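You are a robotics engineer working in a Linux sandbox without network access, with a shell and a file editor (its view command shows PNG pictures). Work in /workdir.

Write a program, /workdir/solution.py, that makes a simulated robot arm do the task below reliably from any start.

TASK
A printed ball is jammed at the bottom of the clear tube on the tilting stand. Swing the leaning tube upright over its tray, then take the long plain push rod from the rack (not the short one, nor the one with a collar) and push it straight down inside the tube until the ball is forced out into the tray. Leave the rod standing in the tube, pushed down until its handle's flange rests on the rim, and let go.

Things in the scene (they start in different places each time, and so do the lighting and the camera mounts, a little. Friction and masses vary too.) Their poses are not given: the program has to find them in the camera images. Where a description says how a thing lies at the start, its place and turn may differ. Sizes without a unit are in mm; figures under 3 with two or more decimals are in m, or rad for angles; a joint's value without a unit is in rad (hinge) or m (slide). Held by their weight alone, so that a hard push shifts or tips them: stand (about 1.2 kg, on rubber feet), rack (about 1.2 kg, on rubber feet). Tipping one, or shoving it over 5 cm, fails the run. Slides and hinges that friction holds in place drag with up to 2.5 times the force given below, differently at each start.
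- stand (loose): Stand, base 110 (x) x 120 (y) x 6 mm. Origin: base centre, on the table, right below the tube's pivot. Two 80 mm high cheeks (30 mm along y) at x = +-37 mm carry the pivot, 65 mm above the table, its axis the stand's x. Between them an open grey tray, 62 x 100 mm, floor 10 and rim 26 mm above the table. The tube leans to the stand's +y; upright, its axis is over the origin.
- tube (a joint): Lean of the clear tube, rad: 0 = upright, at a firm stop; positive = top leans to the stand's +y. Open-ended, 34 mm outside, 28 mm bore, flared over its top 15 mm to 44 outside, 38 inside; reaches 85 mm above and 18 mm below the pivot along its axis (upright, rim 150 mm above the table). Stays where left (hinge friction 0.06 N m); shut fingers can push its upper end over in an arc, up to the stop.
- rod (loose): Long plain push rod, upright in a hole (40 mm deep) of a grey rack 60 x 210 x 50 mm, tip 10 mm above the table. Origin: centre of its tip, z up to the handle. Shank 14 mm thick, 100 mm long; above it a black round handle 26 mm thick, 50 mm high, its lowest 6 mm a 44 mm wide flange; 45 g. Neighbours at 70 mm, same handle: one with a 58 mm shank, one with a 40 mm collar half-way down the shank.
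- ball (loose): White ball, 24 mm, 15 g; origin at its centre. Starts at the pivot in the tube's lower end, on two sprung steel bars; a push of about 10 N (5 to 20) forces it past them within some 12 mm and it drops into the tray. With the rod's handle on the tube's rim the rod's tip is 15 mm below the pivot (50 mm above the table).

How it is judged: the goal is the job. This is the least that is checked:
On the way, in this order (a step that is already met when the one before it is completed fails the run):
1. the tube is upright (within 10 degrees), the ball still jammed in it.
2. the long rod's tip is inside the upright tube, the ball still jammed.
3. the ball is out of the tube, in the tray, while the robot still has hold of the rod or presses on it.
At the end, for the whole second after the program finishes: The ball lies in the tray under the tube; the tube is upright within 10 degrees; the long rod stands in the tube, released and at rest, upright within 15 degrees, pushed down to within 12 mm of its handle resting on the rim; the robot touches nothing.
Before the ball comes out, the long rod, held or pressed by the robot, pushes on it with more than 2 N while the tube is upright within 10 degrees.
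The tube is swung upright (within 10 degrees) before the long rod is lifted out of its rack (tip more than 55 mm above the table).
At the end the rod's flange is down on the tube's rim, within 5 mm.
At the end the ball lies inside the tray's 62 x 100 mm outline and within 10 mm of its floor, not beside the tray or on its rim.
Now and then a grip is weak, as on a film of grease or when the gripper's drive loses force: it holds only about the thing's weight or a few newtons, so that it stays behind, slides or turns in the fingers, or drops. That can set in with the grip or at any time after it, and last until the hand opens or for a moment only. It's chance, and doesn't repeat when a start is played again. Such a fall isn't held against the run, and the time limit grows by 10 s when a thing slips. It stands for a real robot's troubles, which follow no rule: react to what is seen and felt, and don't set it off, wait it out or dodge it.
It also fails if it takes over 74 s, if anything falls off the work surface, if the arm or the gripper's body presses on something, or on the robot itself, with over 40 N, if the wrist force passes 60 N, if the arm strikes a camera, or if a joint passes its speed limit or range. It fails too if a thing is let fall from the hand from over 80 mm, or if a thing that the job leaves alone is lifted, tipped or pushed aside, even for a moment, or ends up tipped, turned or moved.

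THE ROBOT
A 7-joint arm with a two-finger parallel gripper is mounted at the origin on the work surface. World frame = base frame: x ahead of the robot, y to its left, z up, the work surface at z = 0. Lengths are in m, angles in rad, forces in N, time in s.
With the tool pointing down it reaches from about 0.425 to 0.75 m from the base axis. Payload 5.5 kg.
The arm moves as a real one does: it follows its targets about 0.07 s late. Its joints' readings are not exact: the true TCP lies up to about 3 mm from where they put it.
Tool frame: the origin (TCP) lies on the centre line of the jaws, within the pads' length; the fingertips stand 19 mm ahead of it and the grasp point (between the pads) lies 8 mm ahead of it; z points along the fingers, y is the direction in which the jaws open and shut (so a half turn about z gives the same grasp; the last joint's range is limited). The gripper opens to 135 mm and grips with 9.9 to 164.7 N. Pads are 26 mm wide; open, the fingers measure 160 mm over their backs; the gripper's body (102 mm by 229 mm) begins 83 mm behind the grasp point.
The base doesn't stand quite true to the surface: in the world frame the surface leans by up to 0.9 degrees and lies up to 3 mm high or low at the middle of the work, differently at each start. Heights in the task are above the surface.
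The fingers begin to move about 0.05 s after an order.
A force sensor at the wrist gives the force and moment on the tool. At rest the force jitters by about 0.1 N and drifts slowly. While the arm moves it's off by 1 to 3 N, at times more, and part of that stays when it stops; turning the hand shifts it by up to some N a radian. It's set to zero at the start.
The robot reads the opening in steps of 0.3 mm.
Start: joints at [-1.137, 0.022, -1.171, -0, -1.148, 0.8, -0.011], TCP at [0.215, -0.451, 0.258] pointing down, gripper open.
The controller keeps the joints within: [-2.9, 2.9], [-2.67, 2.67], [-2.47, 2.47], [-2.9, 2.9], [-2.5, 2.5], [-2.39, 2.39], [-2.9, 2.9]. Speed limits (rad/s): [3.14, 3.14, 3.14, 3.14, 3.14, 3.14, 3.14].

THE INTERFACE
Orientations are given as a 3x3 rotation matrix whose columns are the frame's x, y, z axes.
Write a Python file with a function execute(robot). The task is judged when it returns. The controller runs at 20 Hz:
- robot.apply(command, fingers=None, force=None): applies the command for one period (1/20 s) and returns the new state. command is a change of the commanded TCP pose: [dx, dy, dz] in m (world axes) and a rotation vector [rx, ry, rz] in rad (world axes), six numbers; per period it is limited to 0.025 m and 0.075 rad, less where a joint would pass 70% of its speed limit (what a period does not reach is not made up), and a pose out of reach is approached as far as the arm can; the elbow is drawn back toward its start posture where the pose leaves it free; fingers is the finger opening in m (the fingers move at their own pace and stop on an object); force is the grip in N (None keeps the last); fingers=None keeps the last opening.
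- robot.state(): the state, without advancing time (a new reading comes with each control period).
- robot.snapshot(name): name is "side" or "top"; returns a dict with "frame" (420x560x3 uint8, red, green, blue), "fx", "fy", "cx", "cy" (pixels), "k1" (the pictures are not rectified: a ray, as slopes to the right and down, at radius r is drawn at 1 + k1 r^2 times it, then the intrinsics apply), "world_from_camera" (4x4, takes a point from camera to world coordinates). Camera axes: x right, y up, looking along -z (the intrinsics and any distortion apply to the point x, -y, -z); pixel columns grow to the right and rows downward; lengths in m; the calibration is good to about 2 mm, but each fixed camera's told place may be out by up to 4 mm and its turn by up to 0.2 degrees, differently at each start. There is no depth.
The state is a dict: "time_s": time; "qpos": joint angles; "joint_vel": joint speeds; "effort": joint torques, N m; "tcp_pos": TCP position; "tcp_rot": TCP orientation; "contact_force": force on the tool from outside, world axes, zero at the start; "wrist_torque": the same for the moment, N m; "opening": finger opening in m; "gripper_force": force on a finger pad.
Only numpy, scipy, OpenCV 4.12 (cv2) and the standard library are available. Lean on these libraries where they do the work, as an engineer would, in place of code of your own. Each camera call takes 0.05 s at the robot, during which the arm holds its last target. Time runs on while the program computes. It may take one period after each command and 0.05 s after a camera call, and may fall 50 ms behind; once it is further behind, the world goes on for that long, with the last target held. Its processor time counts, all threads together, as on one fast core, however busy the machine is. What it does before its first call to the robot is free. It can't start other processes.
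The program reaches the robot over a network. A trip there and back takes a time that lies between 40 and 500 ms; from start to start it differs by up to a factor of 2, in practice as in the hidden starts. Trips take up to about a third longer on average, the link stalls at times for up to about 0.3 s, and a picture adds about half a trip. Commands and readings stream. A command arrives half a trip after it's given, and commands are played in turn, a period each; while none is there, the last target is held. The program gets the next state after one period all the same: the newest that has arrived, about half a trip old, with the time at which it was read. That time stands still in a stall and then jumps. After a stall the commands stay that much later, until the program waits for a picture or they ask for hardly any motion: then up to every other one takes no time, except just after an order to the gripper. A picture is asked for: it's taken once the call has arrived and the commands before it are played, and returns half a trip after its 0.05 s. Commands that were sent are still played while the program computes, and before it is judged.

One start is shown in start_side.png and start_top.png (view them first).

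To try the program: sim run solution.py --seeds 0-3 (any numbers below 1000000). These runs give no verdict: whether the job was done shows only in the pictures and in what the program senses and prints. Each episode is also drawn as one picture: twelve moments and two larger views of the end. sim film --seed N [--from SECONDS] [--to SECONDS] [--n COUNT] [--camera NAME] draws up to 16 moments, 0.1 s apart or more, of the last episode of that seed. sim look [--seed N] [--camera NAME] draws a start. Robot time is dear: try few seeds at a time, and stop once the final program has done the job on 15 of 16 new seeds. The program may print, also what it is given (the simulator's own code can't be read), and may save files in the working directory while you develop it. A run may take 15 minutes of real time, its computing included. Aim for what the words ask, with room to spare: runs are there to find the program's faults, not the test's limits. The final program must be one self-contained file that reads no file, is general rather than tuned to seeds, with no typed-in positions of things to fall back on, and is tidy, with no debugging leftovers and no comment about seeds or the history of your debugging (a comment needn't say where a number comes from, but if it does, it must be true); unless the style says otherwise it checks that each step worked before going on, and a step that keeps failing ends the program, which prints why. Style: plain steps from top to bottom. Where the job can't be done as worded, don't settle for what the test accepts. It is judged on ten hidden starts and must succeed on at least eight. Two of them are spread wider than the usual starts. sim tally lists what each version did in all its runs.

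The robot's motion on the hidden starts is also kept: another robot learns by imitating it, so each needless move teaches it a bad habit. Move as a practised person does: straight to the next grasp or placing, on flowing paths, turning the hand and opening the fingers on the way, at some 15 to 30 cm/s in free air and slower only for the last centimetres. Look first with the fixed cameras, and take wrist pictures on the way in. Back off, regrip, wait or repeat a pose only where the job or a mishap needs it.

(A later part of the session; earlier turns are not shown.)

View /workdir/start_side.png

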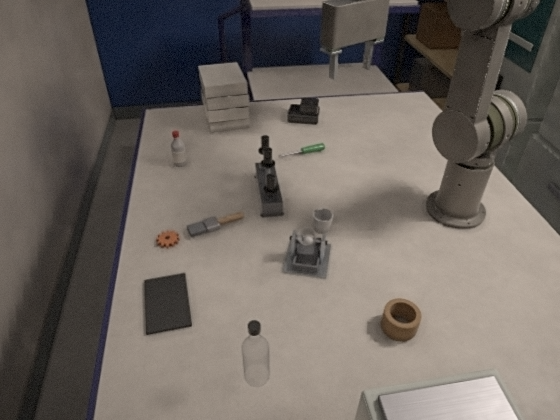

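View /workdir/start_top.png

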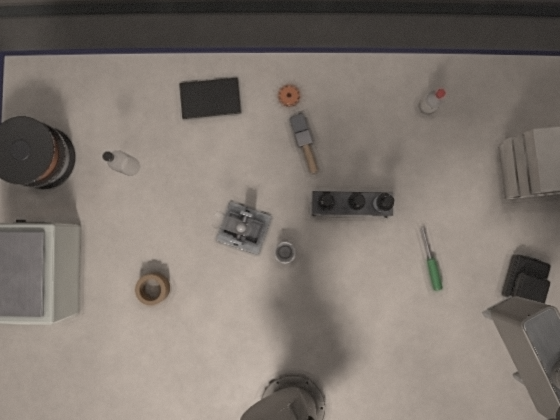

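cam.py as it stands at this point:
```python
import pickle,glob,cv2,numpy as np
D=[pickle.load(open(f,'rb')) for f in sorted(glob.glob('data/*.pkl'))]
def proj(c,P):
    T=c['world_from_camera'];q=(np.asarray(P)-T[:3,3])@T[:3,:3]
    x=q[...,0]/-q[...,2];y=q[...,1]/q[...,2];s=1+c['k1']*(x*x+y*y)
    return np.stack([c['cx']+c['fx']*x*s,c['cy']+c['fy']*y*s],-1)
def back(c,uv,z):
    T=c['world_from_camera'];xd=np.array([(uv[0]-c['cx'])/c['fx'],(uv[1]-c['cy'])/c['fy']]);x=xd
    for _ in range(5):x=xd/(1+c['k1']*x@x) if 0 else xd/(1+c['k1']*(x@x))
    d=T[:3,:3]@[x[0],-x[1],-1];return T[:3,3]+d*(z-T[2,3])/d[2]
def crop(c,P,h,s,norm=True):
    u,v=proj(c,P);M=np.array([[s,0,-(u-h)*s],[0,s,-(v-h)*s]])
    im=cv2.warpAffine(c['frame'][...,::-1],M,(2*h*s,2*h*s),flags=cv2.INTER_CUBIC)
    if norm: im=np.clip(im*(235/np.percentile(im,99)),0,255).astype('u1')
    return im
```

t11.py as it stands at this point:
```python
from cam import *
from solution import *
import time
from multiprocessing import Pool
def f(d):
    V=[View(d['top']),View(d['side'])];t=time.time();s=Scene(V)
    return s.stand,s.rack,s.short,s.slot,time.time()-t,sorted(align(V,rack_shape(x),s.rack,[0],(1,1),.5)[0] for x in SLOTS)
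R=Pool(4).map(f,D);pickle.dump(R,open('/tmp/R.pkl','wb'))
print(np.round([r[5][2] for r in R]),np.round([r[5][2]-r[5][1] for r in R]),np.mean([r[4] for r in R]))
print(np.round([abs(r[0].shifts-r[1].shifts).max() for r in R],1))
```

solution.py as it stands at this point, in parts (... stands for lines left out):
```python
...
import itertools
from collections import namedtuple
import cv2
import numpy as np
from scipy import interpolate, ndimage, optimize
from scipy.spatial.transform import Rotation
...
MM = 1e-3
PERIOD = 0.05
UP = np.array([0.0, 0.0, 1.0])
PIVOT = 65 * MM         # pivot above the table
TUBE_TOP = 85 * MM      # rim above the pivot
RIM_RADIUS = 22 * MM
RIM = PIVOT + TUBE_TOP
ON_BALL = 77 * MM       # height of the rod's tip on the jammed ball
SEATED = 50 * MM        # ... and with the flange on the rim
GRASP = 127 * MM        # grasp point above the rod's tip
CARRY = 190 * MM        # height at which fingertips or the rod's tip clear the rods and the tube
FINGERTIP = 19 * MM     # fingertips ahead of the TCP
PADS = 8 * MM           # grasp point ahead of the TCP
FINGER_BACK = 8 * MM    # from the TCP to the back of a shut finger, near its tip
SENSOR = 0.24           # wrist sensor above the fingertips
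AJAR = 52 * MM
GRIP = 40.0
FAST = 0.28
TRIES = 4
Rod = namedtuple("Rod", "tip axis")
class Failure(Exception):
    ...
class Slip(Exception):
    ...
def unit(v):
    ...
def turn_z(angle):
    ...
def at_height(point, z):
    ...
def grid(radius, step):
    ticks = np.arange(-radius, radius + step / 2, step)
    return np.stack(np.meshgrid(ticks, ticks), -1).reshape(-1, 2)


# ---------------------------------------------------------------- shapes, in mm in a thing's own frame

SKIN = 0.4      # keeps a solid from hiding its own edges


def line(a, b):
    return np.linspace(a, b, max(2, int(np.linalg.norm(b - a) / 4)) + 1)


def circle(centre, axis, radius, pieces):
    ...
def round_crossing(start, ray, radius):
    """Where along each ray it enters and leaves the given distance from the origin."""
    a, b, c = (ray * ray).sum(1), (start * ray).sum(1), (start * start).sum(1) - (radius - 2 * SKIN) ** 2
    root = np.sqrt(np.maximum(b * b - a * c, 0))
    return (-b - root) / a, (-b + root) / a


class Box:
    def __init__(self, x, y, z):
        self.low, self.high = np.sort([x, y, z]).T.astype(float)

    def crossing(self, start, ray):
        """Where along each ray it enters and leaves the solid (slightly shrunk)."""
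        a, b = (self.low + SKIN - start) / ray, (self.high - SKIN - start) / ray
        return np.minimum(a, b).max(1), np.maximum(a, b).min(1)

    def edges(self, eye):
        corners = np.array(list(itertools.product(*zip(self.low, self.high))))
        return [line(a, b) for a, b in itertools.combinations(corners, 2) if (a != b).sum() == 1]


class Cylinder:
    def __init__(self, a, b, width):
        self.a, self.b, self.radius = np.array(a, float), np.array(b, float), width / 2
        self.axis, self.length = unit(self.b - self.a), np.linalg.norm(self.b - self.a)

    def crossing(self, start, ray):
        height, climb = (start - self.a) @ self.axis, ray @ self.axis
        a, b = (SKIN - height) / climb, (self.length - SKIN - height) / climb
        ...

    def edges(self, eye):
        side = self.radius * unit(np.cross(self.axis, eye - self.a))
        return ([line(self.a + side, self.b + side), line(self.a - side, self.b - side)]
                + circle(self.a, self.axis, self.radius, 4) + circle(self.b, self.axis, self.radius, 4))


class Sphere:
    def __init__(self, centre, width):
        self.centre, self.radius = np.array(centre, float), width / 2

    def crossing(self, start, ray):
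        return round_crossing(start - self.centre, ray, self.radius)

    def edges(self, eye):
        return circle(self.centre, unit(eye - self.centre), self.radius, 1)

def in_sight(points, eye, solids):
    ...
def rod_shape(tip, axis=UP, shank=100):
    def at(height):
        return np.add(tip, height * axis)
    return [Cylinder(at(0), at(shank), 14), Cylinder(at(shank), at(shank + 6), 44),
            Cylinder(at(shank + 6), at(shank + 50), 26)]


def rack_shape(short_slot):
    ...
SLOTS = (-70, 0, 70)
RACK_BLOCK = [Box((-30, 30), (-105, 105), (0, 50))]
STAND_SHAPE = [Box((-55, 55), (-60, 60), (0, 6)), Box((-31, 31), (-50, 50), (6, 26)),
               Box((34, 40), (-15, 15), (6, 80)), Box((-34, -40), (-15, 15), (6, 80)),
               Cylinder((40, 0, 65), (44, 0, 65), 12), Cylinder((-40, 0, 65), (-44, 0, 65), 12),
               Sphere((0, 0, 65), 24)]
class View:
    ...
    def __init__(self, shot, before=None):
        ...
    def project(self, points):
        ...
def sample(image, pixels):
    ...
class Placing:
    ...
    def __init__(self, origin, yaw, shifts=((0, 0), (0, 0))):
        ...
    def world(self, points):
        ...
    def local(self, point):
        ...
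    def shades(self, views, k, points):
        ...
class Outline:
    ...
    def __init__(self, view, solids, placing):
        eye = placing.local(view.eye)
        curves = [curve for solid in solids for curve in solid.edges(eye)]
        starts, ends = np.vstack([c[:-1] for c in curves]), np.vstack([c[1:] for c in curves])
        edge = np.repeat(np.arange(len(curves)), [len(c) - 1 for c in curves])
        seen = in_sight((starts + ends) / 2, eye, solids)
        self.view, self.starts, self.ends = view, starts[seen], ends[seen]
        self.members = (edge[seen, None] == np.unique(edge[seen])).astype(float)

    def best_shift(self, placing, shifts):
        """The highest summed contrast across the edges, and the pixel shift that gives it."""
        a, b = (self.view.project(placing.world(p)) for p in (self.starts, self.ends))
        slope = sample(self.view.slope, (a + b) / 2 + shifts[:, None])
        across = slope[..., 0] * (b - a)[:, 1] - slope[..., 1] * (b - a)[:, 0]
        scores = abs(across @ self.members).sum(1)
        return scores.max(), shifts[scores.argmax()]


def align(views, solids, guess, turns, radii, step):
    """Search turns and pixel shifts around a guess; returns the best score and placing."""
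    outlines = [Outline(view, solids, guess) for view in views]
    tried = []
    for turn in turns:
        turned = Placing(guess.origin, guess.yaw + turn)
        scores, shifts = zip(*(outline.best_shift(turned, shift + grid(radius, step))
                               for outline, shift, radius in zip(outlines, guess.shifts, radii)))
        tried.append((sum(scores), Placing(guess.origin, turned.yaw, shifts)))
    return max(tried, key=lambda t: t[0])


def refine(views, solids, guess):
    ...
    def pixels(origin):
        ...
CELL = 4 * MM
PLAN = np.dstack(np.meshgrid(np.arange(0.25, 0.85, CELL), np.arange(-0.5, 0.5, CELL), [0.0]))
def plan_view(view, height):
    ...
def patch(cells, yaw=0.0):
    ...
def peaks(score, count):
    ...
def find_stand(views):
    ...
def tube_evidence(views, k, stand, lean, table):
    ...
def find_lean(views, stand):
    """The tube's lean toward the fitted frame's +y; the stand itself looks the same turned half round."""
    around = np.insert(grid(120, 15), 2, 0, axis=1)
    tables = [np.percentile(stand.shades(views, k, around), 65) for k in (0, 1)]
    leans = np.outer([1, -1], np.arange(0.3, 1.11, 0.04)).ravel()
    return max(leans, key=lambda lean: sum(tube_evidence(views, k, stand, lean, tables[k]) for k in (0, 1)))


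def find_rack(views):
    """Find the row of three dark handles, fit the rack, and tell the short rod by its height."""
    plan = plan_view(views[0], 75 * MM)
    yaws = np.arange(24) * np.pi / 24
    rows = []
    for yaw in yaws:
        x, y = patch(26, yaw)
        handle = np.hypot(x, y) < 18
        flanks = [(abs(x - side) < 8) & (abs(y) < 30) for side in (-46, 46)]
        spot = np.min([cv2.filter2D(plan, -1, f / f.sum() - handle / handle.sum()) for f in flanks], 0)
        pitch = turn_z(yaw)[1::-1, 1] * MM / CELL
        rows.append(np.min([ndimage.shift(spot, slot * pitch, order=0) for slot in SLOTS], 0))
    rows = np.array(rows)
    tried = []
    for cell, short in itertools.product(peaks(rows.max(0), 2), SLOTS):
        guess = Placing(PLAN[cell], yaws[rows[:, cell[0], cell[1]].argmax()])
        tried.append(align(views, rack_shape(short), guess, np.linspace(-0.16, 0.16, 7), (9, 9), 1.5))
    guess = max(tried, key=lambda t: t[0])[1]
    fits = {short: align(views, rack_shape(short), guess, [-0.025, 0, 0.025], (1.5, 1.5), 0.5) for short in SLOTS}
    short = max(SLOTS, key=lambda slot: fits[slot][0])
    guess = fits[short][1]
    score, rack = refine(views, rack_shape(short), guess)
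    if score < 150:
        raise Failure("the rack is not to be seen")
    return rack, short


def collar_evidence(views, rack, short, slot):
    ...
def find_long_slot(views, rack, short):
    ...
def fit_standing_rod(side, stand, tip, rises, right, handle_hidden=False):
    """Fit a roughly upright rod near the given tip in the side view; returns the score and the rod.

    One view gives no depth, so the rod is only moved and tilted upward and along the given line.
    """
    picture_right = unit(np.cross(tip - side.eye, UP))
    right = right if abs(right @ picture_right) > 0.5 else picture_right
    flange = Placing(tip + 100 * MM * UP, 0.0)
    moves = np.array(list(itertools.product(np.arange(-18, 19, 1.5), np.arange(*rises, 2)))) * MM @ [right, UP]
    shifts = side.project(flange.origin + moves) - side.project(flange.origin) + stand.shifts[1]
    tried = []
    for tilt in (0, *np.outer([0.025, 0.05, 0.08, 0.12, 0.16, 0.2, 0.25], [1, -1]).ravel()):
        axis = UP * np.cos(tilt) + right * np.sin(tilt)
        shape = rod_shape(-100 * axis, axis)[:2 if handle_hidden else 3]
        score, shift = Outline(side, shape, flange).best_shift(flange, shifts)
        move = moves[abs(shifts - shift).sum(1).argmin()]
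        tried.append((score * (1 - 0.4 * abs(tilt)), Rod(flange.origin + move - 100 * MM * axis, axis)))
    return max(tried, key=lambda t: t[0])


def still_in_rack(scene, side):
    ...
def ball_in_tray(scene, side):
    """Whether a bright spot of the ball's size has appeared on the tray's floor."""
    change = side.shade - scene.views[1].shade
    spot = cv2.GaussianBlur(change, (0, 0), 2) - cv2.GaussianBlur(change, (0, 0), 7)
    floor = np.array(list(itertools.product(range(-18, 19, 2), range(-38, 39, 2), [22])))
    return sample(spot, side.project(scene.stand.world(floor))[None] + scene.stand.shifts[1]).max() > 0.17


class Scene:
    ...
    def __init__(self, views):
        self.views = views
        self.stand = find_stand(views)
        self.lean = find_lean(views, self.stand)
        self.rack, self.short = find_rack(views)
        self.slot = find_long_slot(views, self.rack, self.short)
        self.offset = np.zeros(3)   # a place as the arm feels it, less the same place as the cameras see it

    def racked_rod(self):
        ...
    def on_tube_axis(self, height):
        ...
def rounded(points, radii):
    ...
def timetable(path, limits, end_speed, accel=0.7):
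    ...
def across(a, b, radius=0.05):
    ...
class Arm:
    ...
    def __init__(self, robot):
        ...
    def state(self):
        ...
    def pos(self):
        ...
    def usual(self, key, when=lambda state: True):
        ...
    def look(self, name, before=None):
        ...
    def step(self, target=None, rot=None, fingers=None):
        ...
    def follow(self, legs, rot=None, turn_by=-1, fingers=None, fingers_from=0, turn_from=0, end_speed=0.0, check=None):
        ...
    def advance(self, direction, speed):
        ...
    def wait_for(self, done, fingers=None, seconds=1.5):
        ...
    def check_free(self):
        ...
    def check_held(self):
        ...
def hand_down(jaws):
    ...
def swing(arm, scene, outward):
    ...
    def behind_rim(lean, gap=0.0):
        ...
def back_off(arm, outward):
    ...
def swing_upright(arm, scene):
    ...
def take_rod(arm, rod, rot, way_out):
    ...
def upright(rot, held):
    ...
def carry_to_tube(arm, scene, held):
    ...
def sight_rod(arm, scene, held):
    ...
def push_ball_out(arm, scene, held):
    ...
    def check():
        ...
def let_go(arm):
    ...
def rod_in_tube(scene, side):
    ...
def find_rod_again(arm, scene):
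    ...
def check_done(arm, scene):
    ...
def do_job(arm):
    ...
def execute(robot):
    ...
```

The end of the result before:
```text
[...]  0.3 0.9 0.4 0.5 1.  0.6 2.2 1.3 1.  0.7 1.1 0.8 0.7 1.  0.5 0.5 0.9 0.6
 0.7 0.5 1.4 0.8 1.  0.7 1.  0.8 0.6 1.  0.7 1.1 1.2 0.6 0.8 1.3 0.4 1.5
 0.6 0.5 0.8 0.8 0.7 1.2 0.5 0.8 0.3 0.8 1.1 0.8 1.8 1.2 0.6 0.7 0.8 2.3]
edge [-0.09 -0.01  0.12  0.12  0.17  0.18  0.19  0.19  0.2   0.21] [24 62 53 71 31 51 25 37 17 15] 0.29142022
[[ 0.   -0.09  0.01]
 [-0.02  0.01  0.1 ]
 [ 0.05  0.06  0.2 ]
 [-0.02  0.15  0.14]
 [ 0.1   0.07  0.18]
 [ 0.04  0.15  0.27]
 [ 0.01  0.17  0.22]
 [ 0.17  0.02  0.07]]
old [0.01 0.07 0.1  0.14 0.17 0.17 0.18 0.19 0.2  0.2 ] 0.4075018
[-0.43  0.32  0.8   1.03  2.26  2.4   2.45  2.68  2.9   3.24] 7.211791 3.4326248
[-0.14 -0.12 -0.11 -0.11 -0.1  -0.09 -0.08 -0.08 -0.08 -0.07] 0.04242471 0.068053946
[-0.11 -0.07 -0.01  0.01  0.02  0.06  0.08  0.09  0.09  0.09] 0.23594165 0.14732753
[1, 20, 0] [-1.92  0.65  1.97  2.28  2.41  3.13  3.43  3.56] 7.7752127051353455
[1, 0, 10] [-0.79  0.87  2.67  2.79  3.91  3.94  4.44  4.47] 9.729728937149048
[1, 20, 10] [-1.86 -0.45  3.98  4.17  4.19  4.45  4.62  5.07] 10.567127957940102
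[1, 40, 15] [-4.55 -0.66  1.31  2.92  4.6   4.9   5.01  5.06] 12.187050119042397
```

```bash
cd /workdir; cat > ov.py <<'E'
from cam import *
from solution import *
import sys
R=pickle.load(open('/tmp/R.pkl','rb'));o=[]
for n in map(int,sys.argv[1:]):
    d=D[n];st,rack,short,slot=R[n][:4];V=[View(d['top']),View(d['side'])];c=rack.origin+.07*UP;row=[]
    for v,sh in zip(V,rack.shifts):
        im=crop(v.shot,c,52,4);z=v.project(c)-52
        for p in v.project(rack.world(Outline(v,rack_shape(short),rack).starts))+sh: im[tuple(((p-z)*4).round().astype(int)[::-1].clip(0,415))]=(0,0,255)
        cv2.circle(im,tuple(((v.project(rack.world((0,slot,158)))-z)*4).astype(int)),4,(0,255,0),-1);row.append(im)
    o.append(np.hstack(row));print(n,st.shifts.ravel().round(1),rack.shifts.ravel().round(1))
cv2.imwrite('/tmp/a.png',np.vstack([np.hstack(o[i:i+2]) for i in range(0,len(o),2)]))
E
python3 ov.py 24 62 53 71 34 45
```

View /tmp/a.png

```text
24 [-1.5 -0.6  0.2 -1.7] [-1.   1.4 -2.  -1.9]
62 [0.3 0.  0.  0.4] [ 0.2 -0.2  0.3  0.3]
53 [-1.4 -1.   0.7 -2.2] [-0.3 -0.  -0.1 -0.7]
71 [ 1.   0.6 -0.4  1.4] [-0.5  1.8 -2.2 -0.9]
34 [-1.7  2.8 -3.1 -1.9] [-1.1  1.9 -2.6 -1.6]
45 [ 0.9  1.  -0.7  1.5] [ 0.4  1.5 -1.7  1.3]
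```

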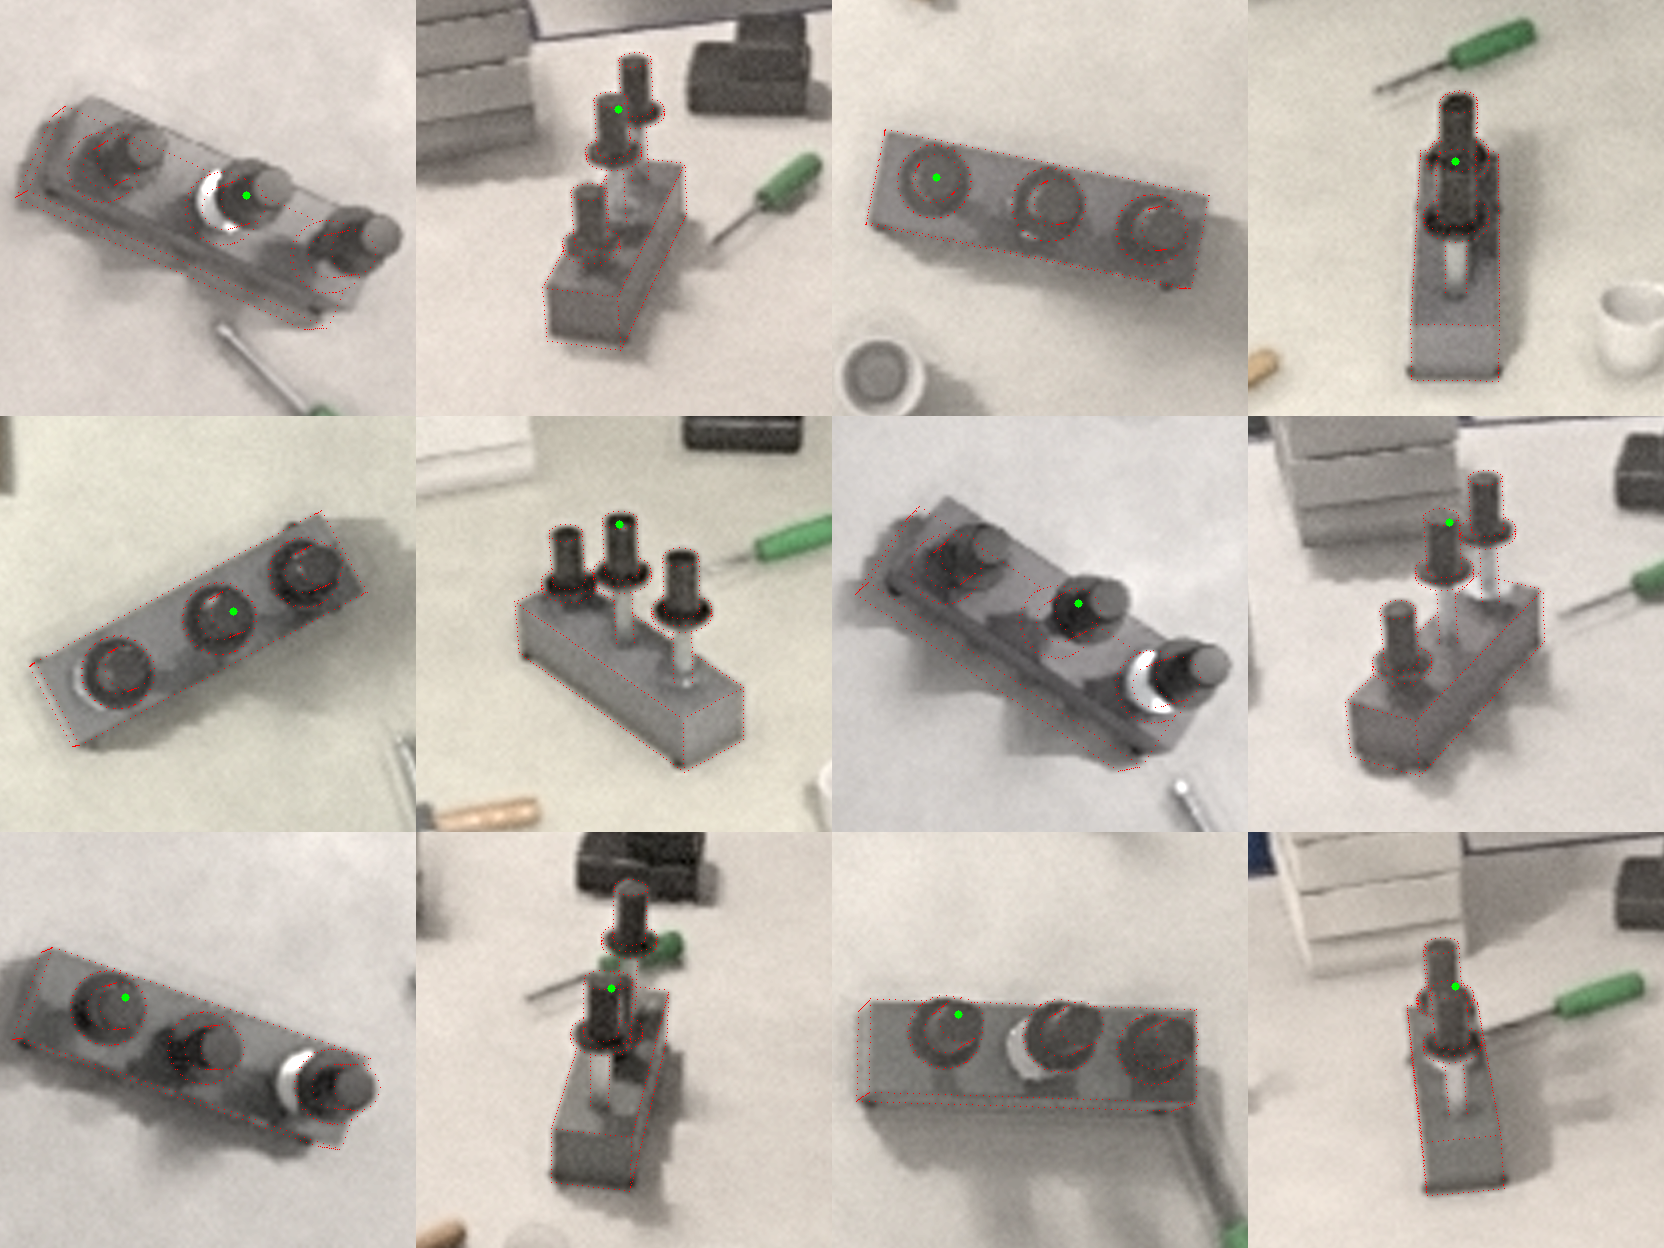

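```bash
cd /workdir; python3 - <<'E'
s=open('solution.py').read()
def rep(a,b):
    global s
    assert s.count(a)==1,a
    s=s.replace(a,b)
rep('''    def best_shift(self, placing, shifts):
        """The highest summed contrast across the edges, and the pixel shift that gives it."""''','''    def scores(self, placing, shifts):
        """The summed contrast across the edges, for each pixel shift."""''')
rep('''        scores = abs(across @ self.members).sum(1)
        return scores.max(), shifts[scores.argmax()]
''','''        return abs(across @ self.members).sum(1)


def search(views, solids, guess, turns, reach=24 * MM):
    """Search turns and places on the table around a guess, in both views at once; returns score and placing."""
    outlines = [Outline(view, solids, guess) for view in views]
    moves = np.insert(grid(reach, 3 * MM), 2, 0, axis=1)
    middle, count = guess.origin + PIVOT * UP, round(len(moves) ** 0.5)
    shifts = [view.project(middle + moves) - view.project(middle) + shift for view, shift in zip(views, guess.shifts)]
    tried = []
    for turn in turns:
        turned = Placing(guess.origin, guess.yaw + turn)
        top, side = (outline.scores(turned, s).reshape(count, count) for outline, s in zip(outlines, shifts))
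        both = top + ndimage.maximum_filter(side, 3)    # the cameras disagree by a few mm
        tried.append((both.max(), Placing(guess.origin + moves[both.argmax()], turned.yaw, guess.shifts)))
    return max(tried, key=lambda t: t[0])
''')
rep('''        scores, shifts = zip(*(outline.best_shift(turned, shift + grid(radius, step))
                               for outline, shift, radius in zip(outlines, guess.shifts, radii)))
        tried.append((sum(scores), Placing(guess.origin, turned.yaw, shifts)))''','''        shifts = [shift + grid(radius, step) for shift, radius in zip(guess.shifts, radii)]
        scores = [outline.scores(turned, s) for outline, s in zip(outlines, shifts)]
        best = [s[score.argmax()] for s, score in zip(shifts, scores)]
        tried.append((sum(score.max() for score in scores), Placing(guess.origin, turned.yaw, best)))''')
rep("def find_rack(views):","def find_rack(views, stand):")
rep("yaws[rows[:, cell[0], cell[1]].argmax()])","yaws[rows[:, cell[0], cell[1]].argmax()], stand.shifts)")
rep("align(views, rack_shape(short), guess, np.linspace(-0.16, 0.16, 7), (9, 9), 1.5)","search(views, rack_shape(short), guess, np.linspace(-0.16, 0.16, 7))")
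rep("[-0.025, 0, 0.025], (1.5, 1.5), 0.5)","[-0.025, 0, 0.025], (1, 2), 0.5)")
rep("find_rack(views)\n","find_rack(views, self.stand)\n")
rep('''        score, shift = Outline(side, shape, flange).best_shift(flange, shifts)
        move = moves[abs(shifts - shift).sum(1).argmin()]
        tried.append((score * (1 - 0.4 * abs(tilt)), Rod(flange.origin + move - 100 * MM * axis, axis)))''','''        scores = Outline(side, shape, flange).scores(flange, shifts) * likely * (1 - 0.4 * abs(tilt))
        tried.append((scores.max(), Rod(flange.origin + moves[scores.argmax()] - 100 * MM * axis, axis)))''')
rep('''stand.shifts[1]
    tried = []''','''stand.shifts[1]
    likely = 1 - 0.006 * np.linalg.norm(moves, axis=1) / MM
    tried = []''')
open('solution.py','w').write(s)
E
cat > t13.py <<'E'
from cam import *
from solution import *
np.set_printoptions(precision=2,suppress=True,linewidth=200)
R=pickle.load(open('/tmp/R.pkl','rb'))
def ev(V,rack,short,slot):
    a=np.arange(48)*np.pi/24;ring=np.c_[np.cos(a),np.sin(a),0*a];c=np.array([0,slot,62.]);o=[]
    flat=grid(28,2);radius=np.hypot(*flat.T)
    collar=np.insert(flat[(radius>11)&(radius<19)]+[0,slot],2,63,axis=1);around=np.insert(flat[(radius>23)&(radius<28)]+[0,slot],2,51,axis=1)
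    S=rack_shape(short)
    for k,v in enumerate(V):
        i,e=c+17.5*ring,c+24*ring-[0,0,4];eye=rack.local(v.eye)
        ok=in_sight(i,eye,S)&in_sight(e,eye,S)
        d=(rack.shades(V,k,i)-rack.shades(V,k,e))[ok]
        o+=[np.clip(d-.04,-.1,.2).sum()/(len(d)+8)]
        a_,b_=[p[in_sight(p,eye,S)] for p in(collar,around)]
        if len(a_) and len(b_):
            x=rack.shades(V,k,a_)-np.median(rack.shades(V,k,b_));o+=[(x.mean()-.02)*len(x)/(len(x)+20),(np.percentile(x,80)-.08)*len(x)/(len(x)+20)]
        else:o+=[0,0]
    return o
M=[]
for n,(d,(st,rack,short,slot,*_)) in enumerate(zip(D,R)):
    V=[View(d['top']),View(d['side'])];other=[s for s in SLOTS if s not in(short,slot)][0]
    M.append([*np.subtract(ev(V,rack,short,other),ev(V,rack,short,slot)),collar_evidence(V,rack,short,other)-collar_evidence(V,rack,short,slot)])
M=np.array(M);print(np.median(M,0),M.min(0))
for w in([1,0,0,1,0,0,0],[0,1,0,0,1,0,0],[0,0,1,0,0,1,0],[0,0,0,0,0,0,1],[2,1,0,2,1,0,0],[2,0,1,2,0,1,0],[2,1,0,2,0,0,0],[2,1,0,3,.5,0,0]):
    t=M@w;t/=np.median(t);print(w,np.sort(t)[:8],np.argsort(t)[:8])
E
export OMP_NUM_THREADS=1 OPENBLAS_NUM_THREADS=1; python3 t11.py; python3 t13.py
```

```text
[403. 354. 418. 350. 339. 383. 404. 368. 304. 331. 260. 354. 338. 328.
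 314. 288. 478. 357. 373. 391. 324. 323. 368. 325. 247. 388. 324. 301.
 365. 384. 437. 324. 386. 395. 300. 313. 341. 359. 453. 365. 325. 288.
 430. 391. 379. 301. 335. 320. 379. 339. 387. 321. 382. 387. 404. 354.
 343. 431. 389. 380. 339. 347. 322. 366. 398. 391. 292. 324. 326. 370.
 303. 274.] [ 89.  82.  86.  73.  57.  73. 104.  74.  64.  85.  39.  81.  25.  53.
  56.  44.  80.  60.  86.  32.  52.  50.  48.  48.  31.  79.  56.  46.
  78.  88.  90.  66.  60.  72.  54.  48.  74.  79.  99.  81.  75.  35.
  89.  82.  88.  52.  66.  68.  58.  58.  82.  67.  60. 120.  90.  58.
  71.  61.  54.  86.  52.  67.  51.  89.  75.  65.  44.  40.  82.  69.
  85.  41.] 1.246043496661716
[0.7 0.9 1.2 1.  0.6 0.7 0.4 1.  1.  0.7 1.2 0.8 0.5 0.4 1.3 0.9 0.4 1.6
 0.4 1.  0.4 0.5 1.  0.6 1.1 1.4 1.  0.8 1.  0.8 0.7 1.  0.5 0.4 0.9 0.6
 0.6 0.5 1.4 1.1 1.1 0.6 1.  0.8 0.6 1.  0.6 1.2 1.2 0.6 0.8 1.2 0.4 1.5
 0.7 0.5 0.7 0.8 0.8 1.3 0.4 0.8 0.3 0.8 1.2 0.8 0.6 1.2 0.6 0.7 0.9 1.7]
[0.16 0.24 0.28 0.12 0.17 0.17 0.41] [-0.04 -0.26 -0.29  0.01 -0.08 -0.17  0.  ]
[1, 0, 0, 1, 0, 0, 0] [0.04 0.29 0.36 0.41 0.48 0.55 0.59 0.65] [62 24 66 71 53 31 37 51]
[0, 1, 0, 0, 1, 0, 0] [-0.01  0.11  0.12  0.23  0.38  0.4   0.46  0.47] [71 24 37 62 66  2 17 61]
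[0, 0, 1, 0, 0, 1, 0] [-0.24 -0.16 -0.03  0.12  0.25  0.27  0.3   0.36] [37 24 71  2 17 62 66 31]
[0, 0, 0, 0, 0, 0, 1] [0.01 0.19 0.2  0.21 0.35 0.42 0.44 0.47] [71 37 24 62 66 17  2 53]
[2, 1, 0, 2, 1, 0, 0] [0.12 0.21 0.22 0.36 0.37 0.47 0.51 0.59] [62 24 71 66 37 53 31 25]
[2, 0, 1, 2, 0, 1, 0] [0.07 0.15 0.19 0.19 0.32 0.44 0.45 0.45] [24 62 37 71 66 53 31  2]
[2, 1, 0, 2, 0, 0, 0] [-0.06  0.03  0.2   0.2   0.45  0.51  0.51  0.52] [71 62 24 66 53 31 25 51]
[2, 1, 0, 3, 0.5, 0, 0] [0.12 0.24 0.26 0.32 0.42 0.47 0.51 0.6 ] [62 71 24 66 37 53 31 17]
```

```bash
cd /workdir; python3 ov.py 24 71 66 37 62 2
```

View /tmp/a.png

```text
24 [-1.5 -0.6  0.2 -1.7] [-0.5  0.4 -0.6 -1. ]
71 [ 1.   0.6 -0.4  1.4] [-0.2  1.5 -1.8 -0.2]
66 [-1.1  1.6 -1.6 -0.8] [-0.4  1.7 -2.2 -0.4]
37 [-0.4  0.3 -0.4 -0.6] [-0.1 -0.1  0.1 -0.3]
62 [0.3 0.  0.  0.4] [ 0.2 -0.2  0.3  0.3]
2 [-0.2  0.8 -0.8 -0. ] [ 0.6  0.3 -0.2  1.2]
```

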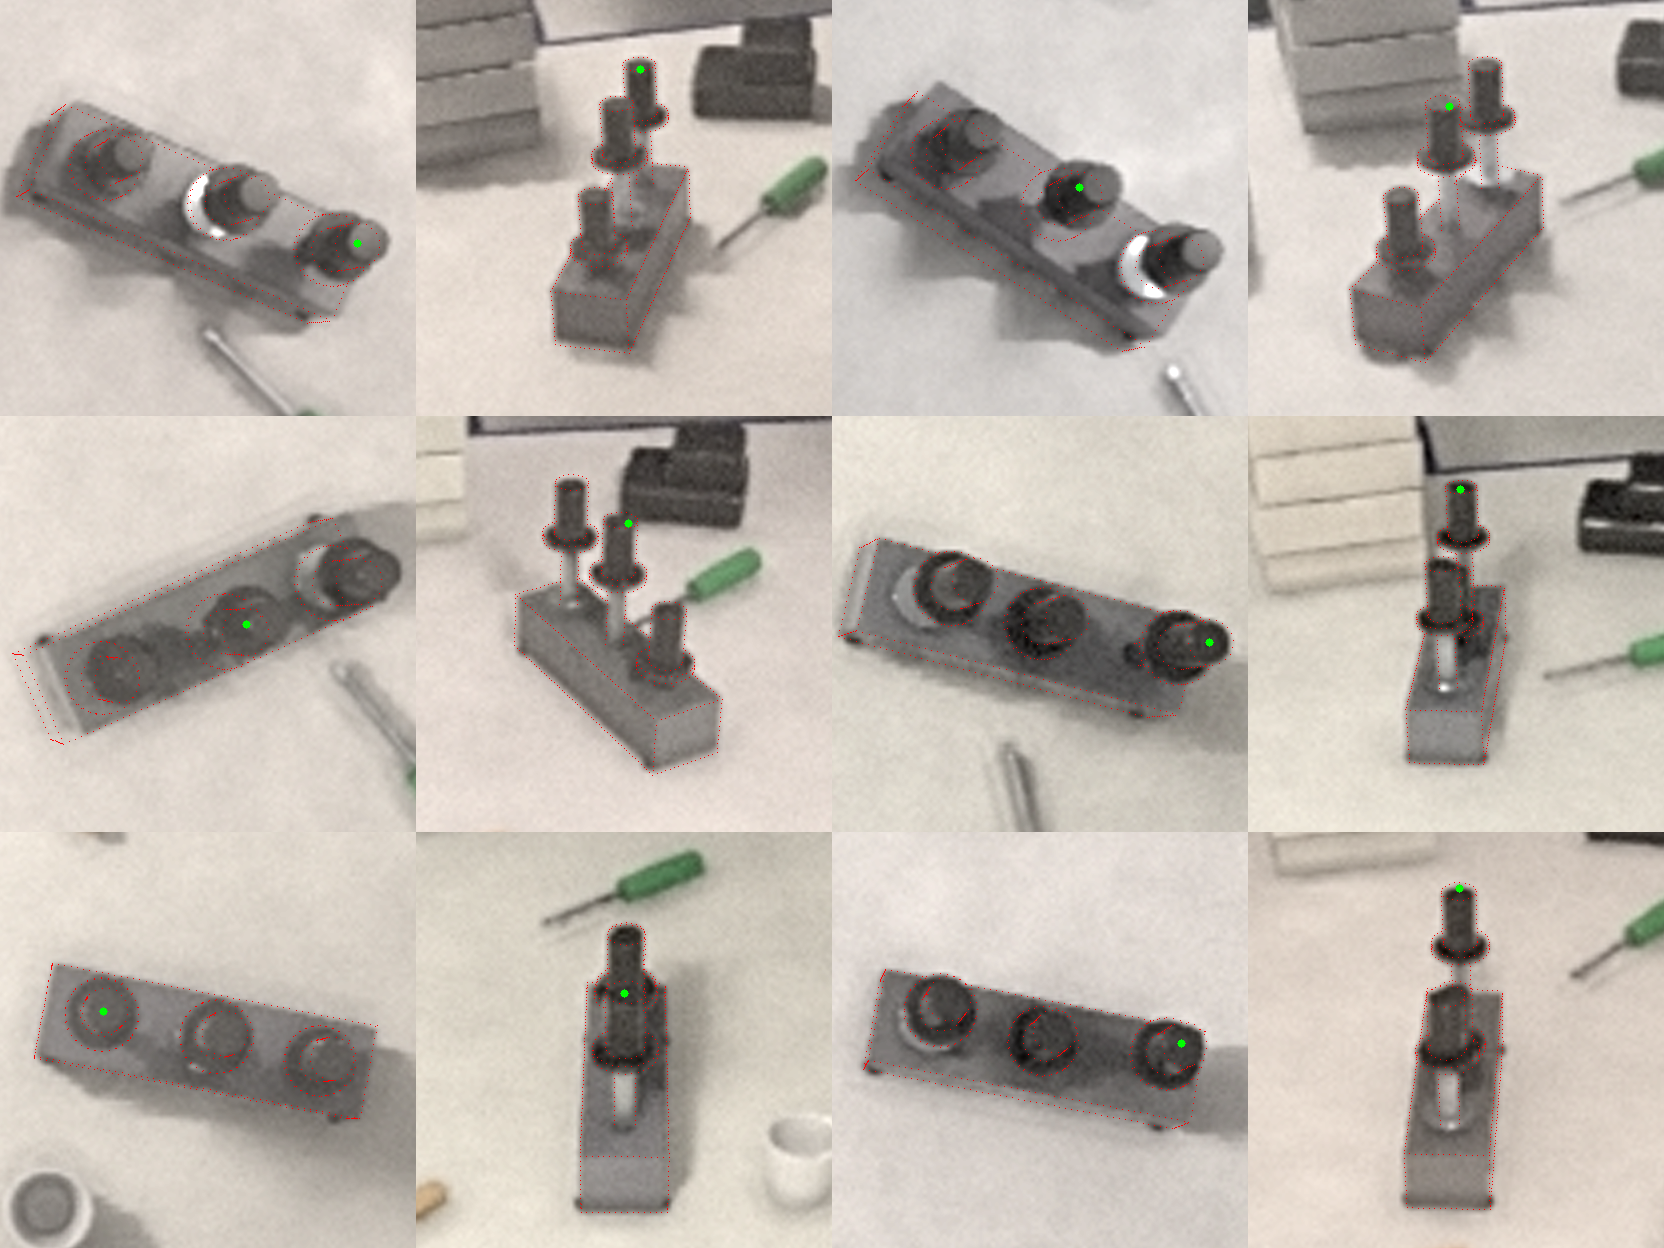

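```bash
cd /workdir; python3 - <<'E'
s=open('solution.py').read()
def rep(a,b):
    global s
    assert s.count(a)==1,a
    s=s.replace(a,b)
a=s.index("def search(");b=s.index("def align(");s=s[:a]+s[b:]
rep("search(views, rack_shape(short), guess, np.linspace(-0.16, 0.16, 7))","align(views, rack_shape(short), guess, np.linspace(-0.16, 0.16, 7), (9, 9), 1.5)")
rep("def find_rack(views, stand):","def find_rack(views):");rep(", stand.shifts)\n",")\n");rep("find_rack(views, self.stand)","find_rack(views)")
rep("[-0.025, 0, 0.025], (1, 2), 0.5)","[-0.025, 0, 0.025], (1.5, 1.5), 0.5)")
rep("class Box:\n","class Box:\n    black = False\n\n");rep("class Sphere:\n","class Sphere:\n    black = False\n\n")
rep("def __init__(self, a, b, width):\n","def __init__(self, a, b, width, black=False):\n        self.black = black\n")
rep("at(shank + 6), 44)","at(shank + 6), 44, black=True)");rep("at(shank + 50), 26)","at(shank + 50), 26, black=True)")
a=s.index("        curves = [curve for solid");b=s.index("    def scores(")
s=s[:a]+'''        curves, signs = [], []
        for solid in solids:
            for curve in solid.edges(eye):
                curves.append(curve)
                signs.append(solid.outward_sign(curve, eye) if solid.black else 0)
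        starts, ends = np.vstack([c[:-1] for c in curves]), np.vstack([c[1:] for c in curves])
        edge = np.repeat(np.arange(len(curves)), [len(c) - 1 for c in curves])
        seen = in_sight((starts + ends) / 2, eye, solids)
        self.view, self.starts, self.ends = view, starts[seen], ends[seen]
        self.members = (edge[seen, None] == np.unique(edge[seen])).astype(float)
        self.signs = np.array(signs)[np.unique(edge[seen])]

'''+s[b:]
rep("        return abs(across @ self.members).sum(1)","        contrast = across @ self.members\n        return np.where(self.signs, BLACK_WEIGHT * self.signs * contrast, abs(contrast)).sum(1)")
rep('''circle(self.b, self.axis, self.radius, 4))
''','''circle(self.b, self.axis, self.radius, 4))

    def outward_sign(self, curve, eye):
        """+1 or -1 for the way an edge runs round the silhouette; 0 for an edge that lies inside it."""
        points = (curve[1:] + curve[:-1]) / 2
        outward = np.cross(np.diff(curve, axis=0), eye - points)
        outward = unit(outward) * np.sign(np.sum(outward * (points - (self.a + self.b) / 2)))
        enter, leave = self.crossing(points + 2 * outward, eye - points)
        return 0 if np.mean(leave > enter) > 0.5 else np.sign(outward[0] @ np.cross(curve[1] - curve[0], points[0] - eye))
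''')
rep("SKIN = 0.4","BLACK_WEIGHT = 2\nSKIN = 0.4")
open('solution.py','w').write(s)
E
export OMP_NUM_THREADS=1 OPENBLAS_NUM_THREADS=1; python3 - <<'E'
from cam import *
from solution import *
R=pickle.load(open('/tmp/R.pkl','rb'));st,r,short=R[0][:3];v=View(D[0]['top']);o=Outline(v,rack_shape(short),r)
a,b=(v.project(r.world(p)) for p in(o.starts,o.ends));sl=sample(v.slope,((a+b)/2+r.shifts[0])[None]);c=((sl[...,0]*(b-a)[:,1]-sl[...,1]*(b-a)[:,0])@o.members)[0]
print((c*o.signs)[o.signs!=0].round(1))
E
```

```text
[ 0.3  0.3  5.3  1.3  0.8  4.9  6.1  4.1  3.6  5.2 -1.2 -0.9 -2.5 -2.4
  3.3  3.7  0.2  0.3  4.6  2.   1.6  3.8  4.9  3.7  3.1  4.  -1.  -1.1
 -2.5 -2.4  1.9  1.6  0.1  0.1  4.2  2.3  0.7  4.7  4.5  3.8  1.   4.9
 -0.6 -0.6 -2.6 -2.5  0.6 -1.   0.2]
```

```bash
cd /workdir; sed -i 's/at(shank + 50), 26, black=True)/at(shank + 50), 26)/' solution.py; export OMP_NUM_THREADS=1 OPENBLAS_NUM_THREADS=1; python3 t11.py; python3 t13.py;  python3 ov.py 24 71 66 34 45 10
```

View /tmp/a.png

```text
[537. 495. 553. 488. 462. 517. 549. 519. 421. 462. 367. 480. 446. 425.
 439. 382. 647. 454. 509. 503. 423. 426. 500. 460. 282. 523. 435. 406.
 483. 531. 607. 458. 513. 549. 418. 415. 467. 482. 609. 493. 462. 371.
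 581. 539. 526. 402. 452. 442. 500. 423. 549. 432. 511. 536. 562. 479.
 463. 570. 506. 530. 465. 474. 428. 503. 548. 537. 464. 397. 453. 494.
 428. 306.] [180. 168. 152. 135. 126. 166. 182. 130. 125. 153.  84. 175.  70.  94.
 117.  69. 127. 101. 170.  89.  79. 108.  90.  88.  53. 132. 129. 106.
 129. 162. 149. 101.  96. 175. 101.  76. 143. 183. 174. 158. 152.  84.
 162. 186. 173. 123. 112. 130.  76.  80. 154. 104. 101. 190. 161. 175.
 146. 101. 121. 181.  99. 112.  80. 151. 170. 104. 122.  45. 155. 119.
 150.  79.] 1.1500947773456573
[0.7 0.6 1.1 1.  0.5 0.7 0.2 1.  0.9 0.7 1.2 0.9 0.5 0.3 1.4 0.9 0.4 1.7
 0.2 0.9 0.4 0.5 1.  0.7 1.7 1.3 1.1 0.9 1.  0.7 0.7 1.1 0.6 0.6 1.  0.7
 0.7 0.7 1.5 0.9 0.8 0.8 1.1 0.4 0.7 0.9 0.6 1.1 1.3 0.9 0.8 1.1 0.3 1.3
 0.6 0.6 0.9 0.8 0.8 1.2 0.5 0.8 0.3 0.7 1.2 0.9 1.8 1.3 0.5 0.8 0.8 2.3]
[0.16 0.24 0.27 0.12 0.16 0.17 0.4 ] [-0.04 -0.11 -0.06 -0.08 -0.1  -0.22  0.01]
[1, 0, 0, 1, 0, 0, 0] [-0.29  0.05  0.41  0.47  0.61  0.62  0.63  0.64] [24 62 71 53 31 15 25 37]
[0, 1, 0, 0, 1, 0, 0] [0.04 0.09 0.26 0.35 0.37 0.44 0.45 0.47] [24 37 62 71  2 17 15 31]
[0, 0, 1, 0, 0, 1, 0] [-0.36  0.13  0.25  0.28  0.3   0.38  0.4   0.46] [37  2 17 24 62 31 53 71]
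[0, 0, 0, 0, 0, 0, 1] [0.02 0.15 0.23 0.34 0.4  0.41 0.47 0.48] [24 37 62 71 17  2 31 53]
[2, 1, 0, 2, 1, 0, 0] [-0.14  0.14  0.37  0.39  0.46  0.53  0.53  0.57] [24 62 71 37 53 15 31 25]
[2, 0, 1, 2, 0, 1, 0] [-0.02  0.16  0.16  0.42  0.43  0.46  0.48  0.48] [24 37 62 71 53  2 17 31]
[2, 1, 0, 2, 0, 0, 0] [-0.12  0.05  0.13  0.46  0.49  0.5   0.52  0.54] [24 62 71 53 25 51 54 31]
[2, 1, 0, 3, 0.5, 0, 0] [-0.2   0.14  0.36  0.43  0.46  0.54  0.56  0.58] [24 62 71 37 53 31 15 17]
24 [-1.5 -0.6  0.2 -1.7] [-1.   1.1 -1.6 -2. ]
71 [ 1.   0.6 -0.4  1.4] [-0.6  1.7 -2.2 -0.9]
66 [-1.1  1.6 -1.6 -0.8] [ 0.3  0.6 -0.8  1. ]
34 [-1.7  2.8 -3.1 -1.9] [-1.1  1.8 -2.4 -1.7]
45 [ 0.9  1.  -0.7  1.5] [ 0.4  1.4 -1.7  1.2]
10 [ 1.4 -0.9  1.1  1.8] [ 0.3 -0.2  0.3  0.6]
```

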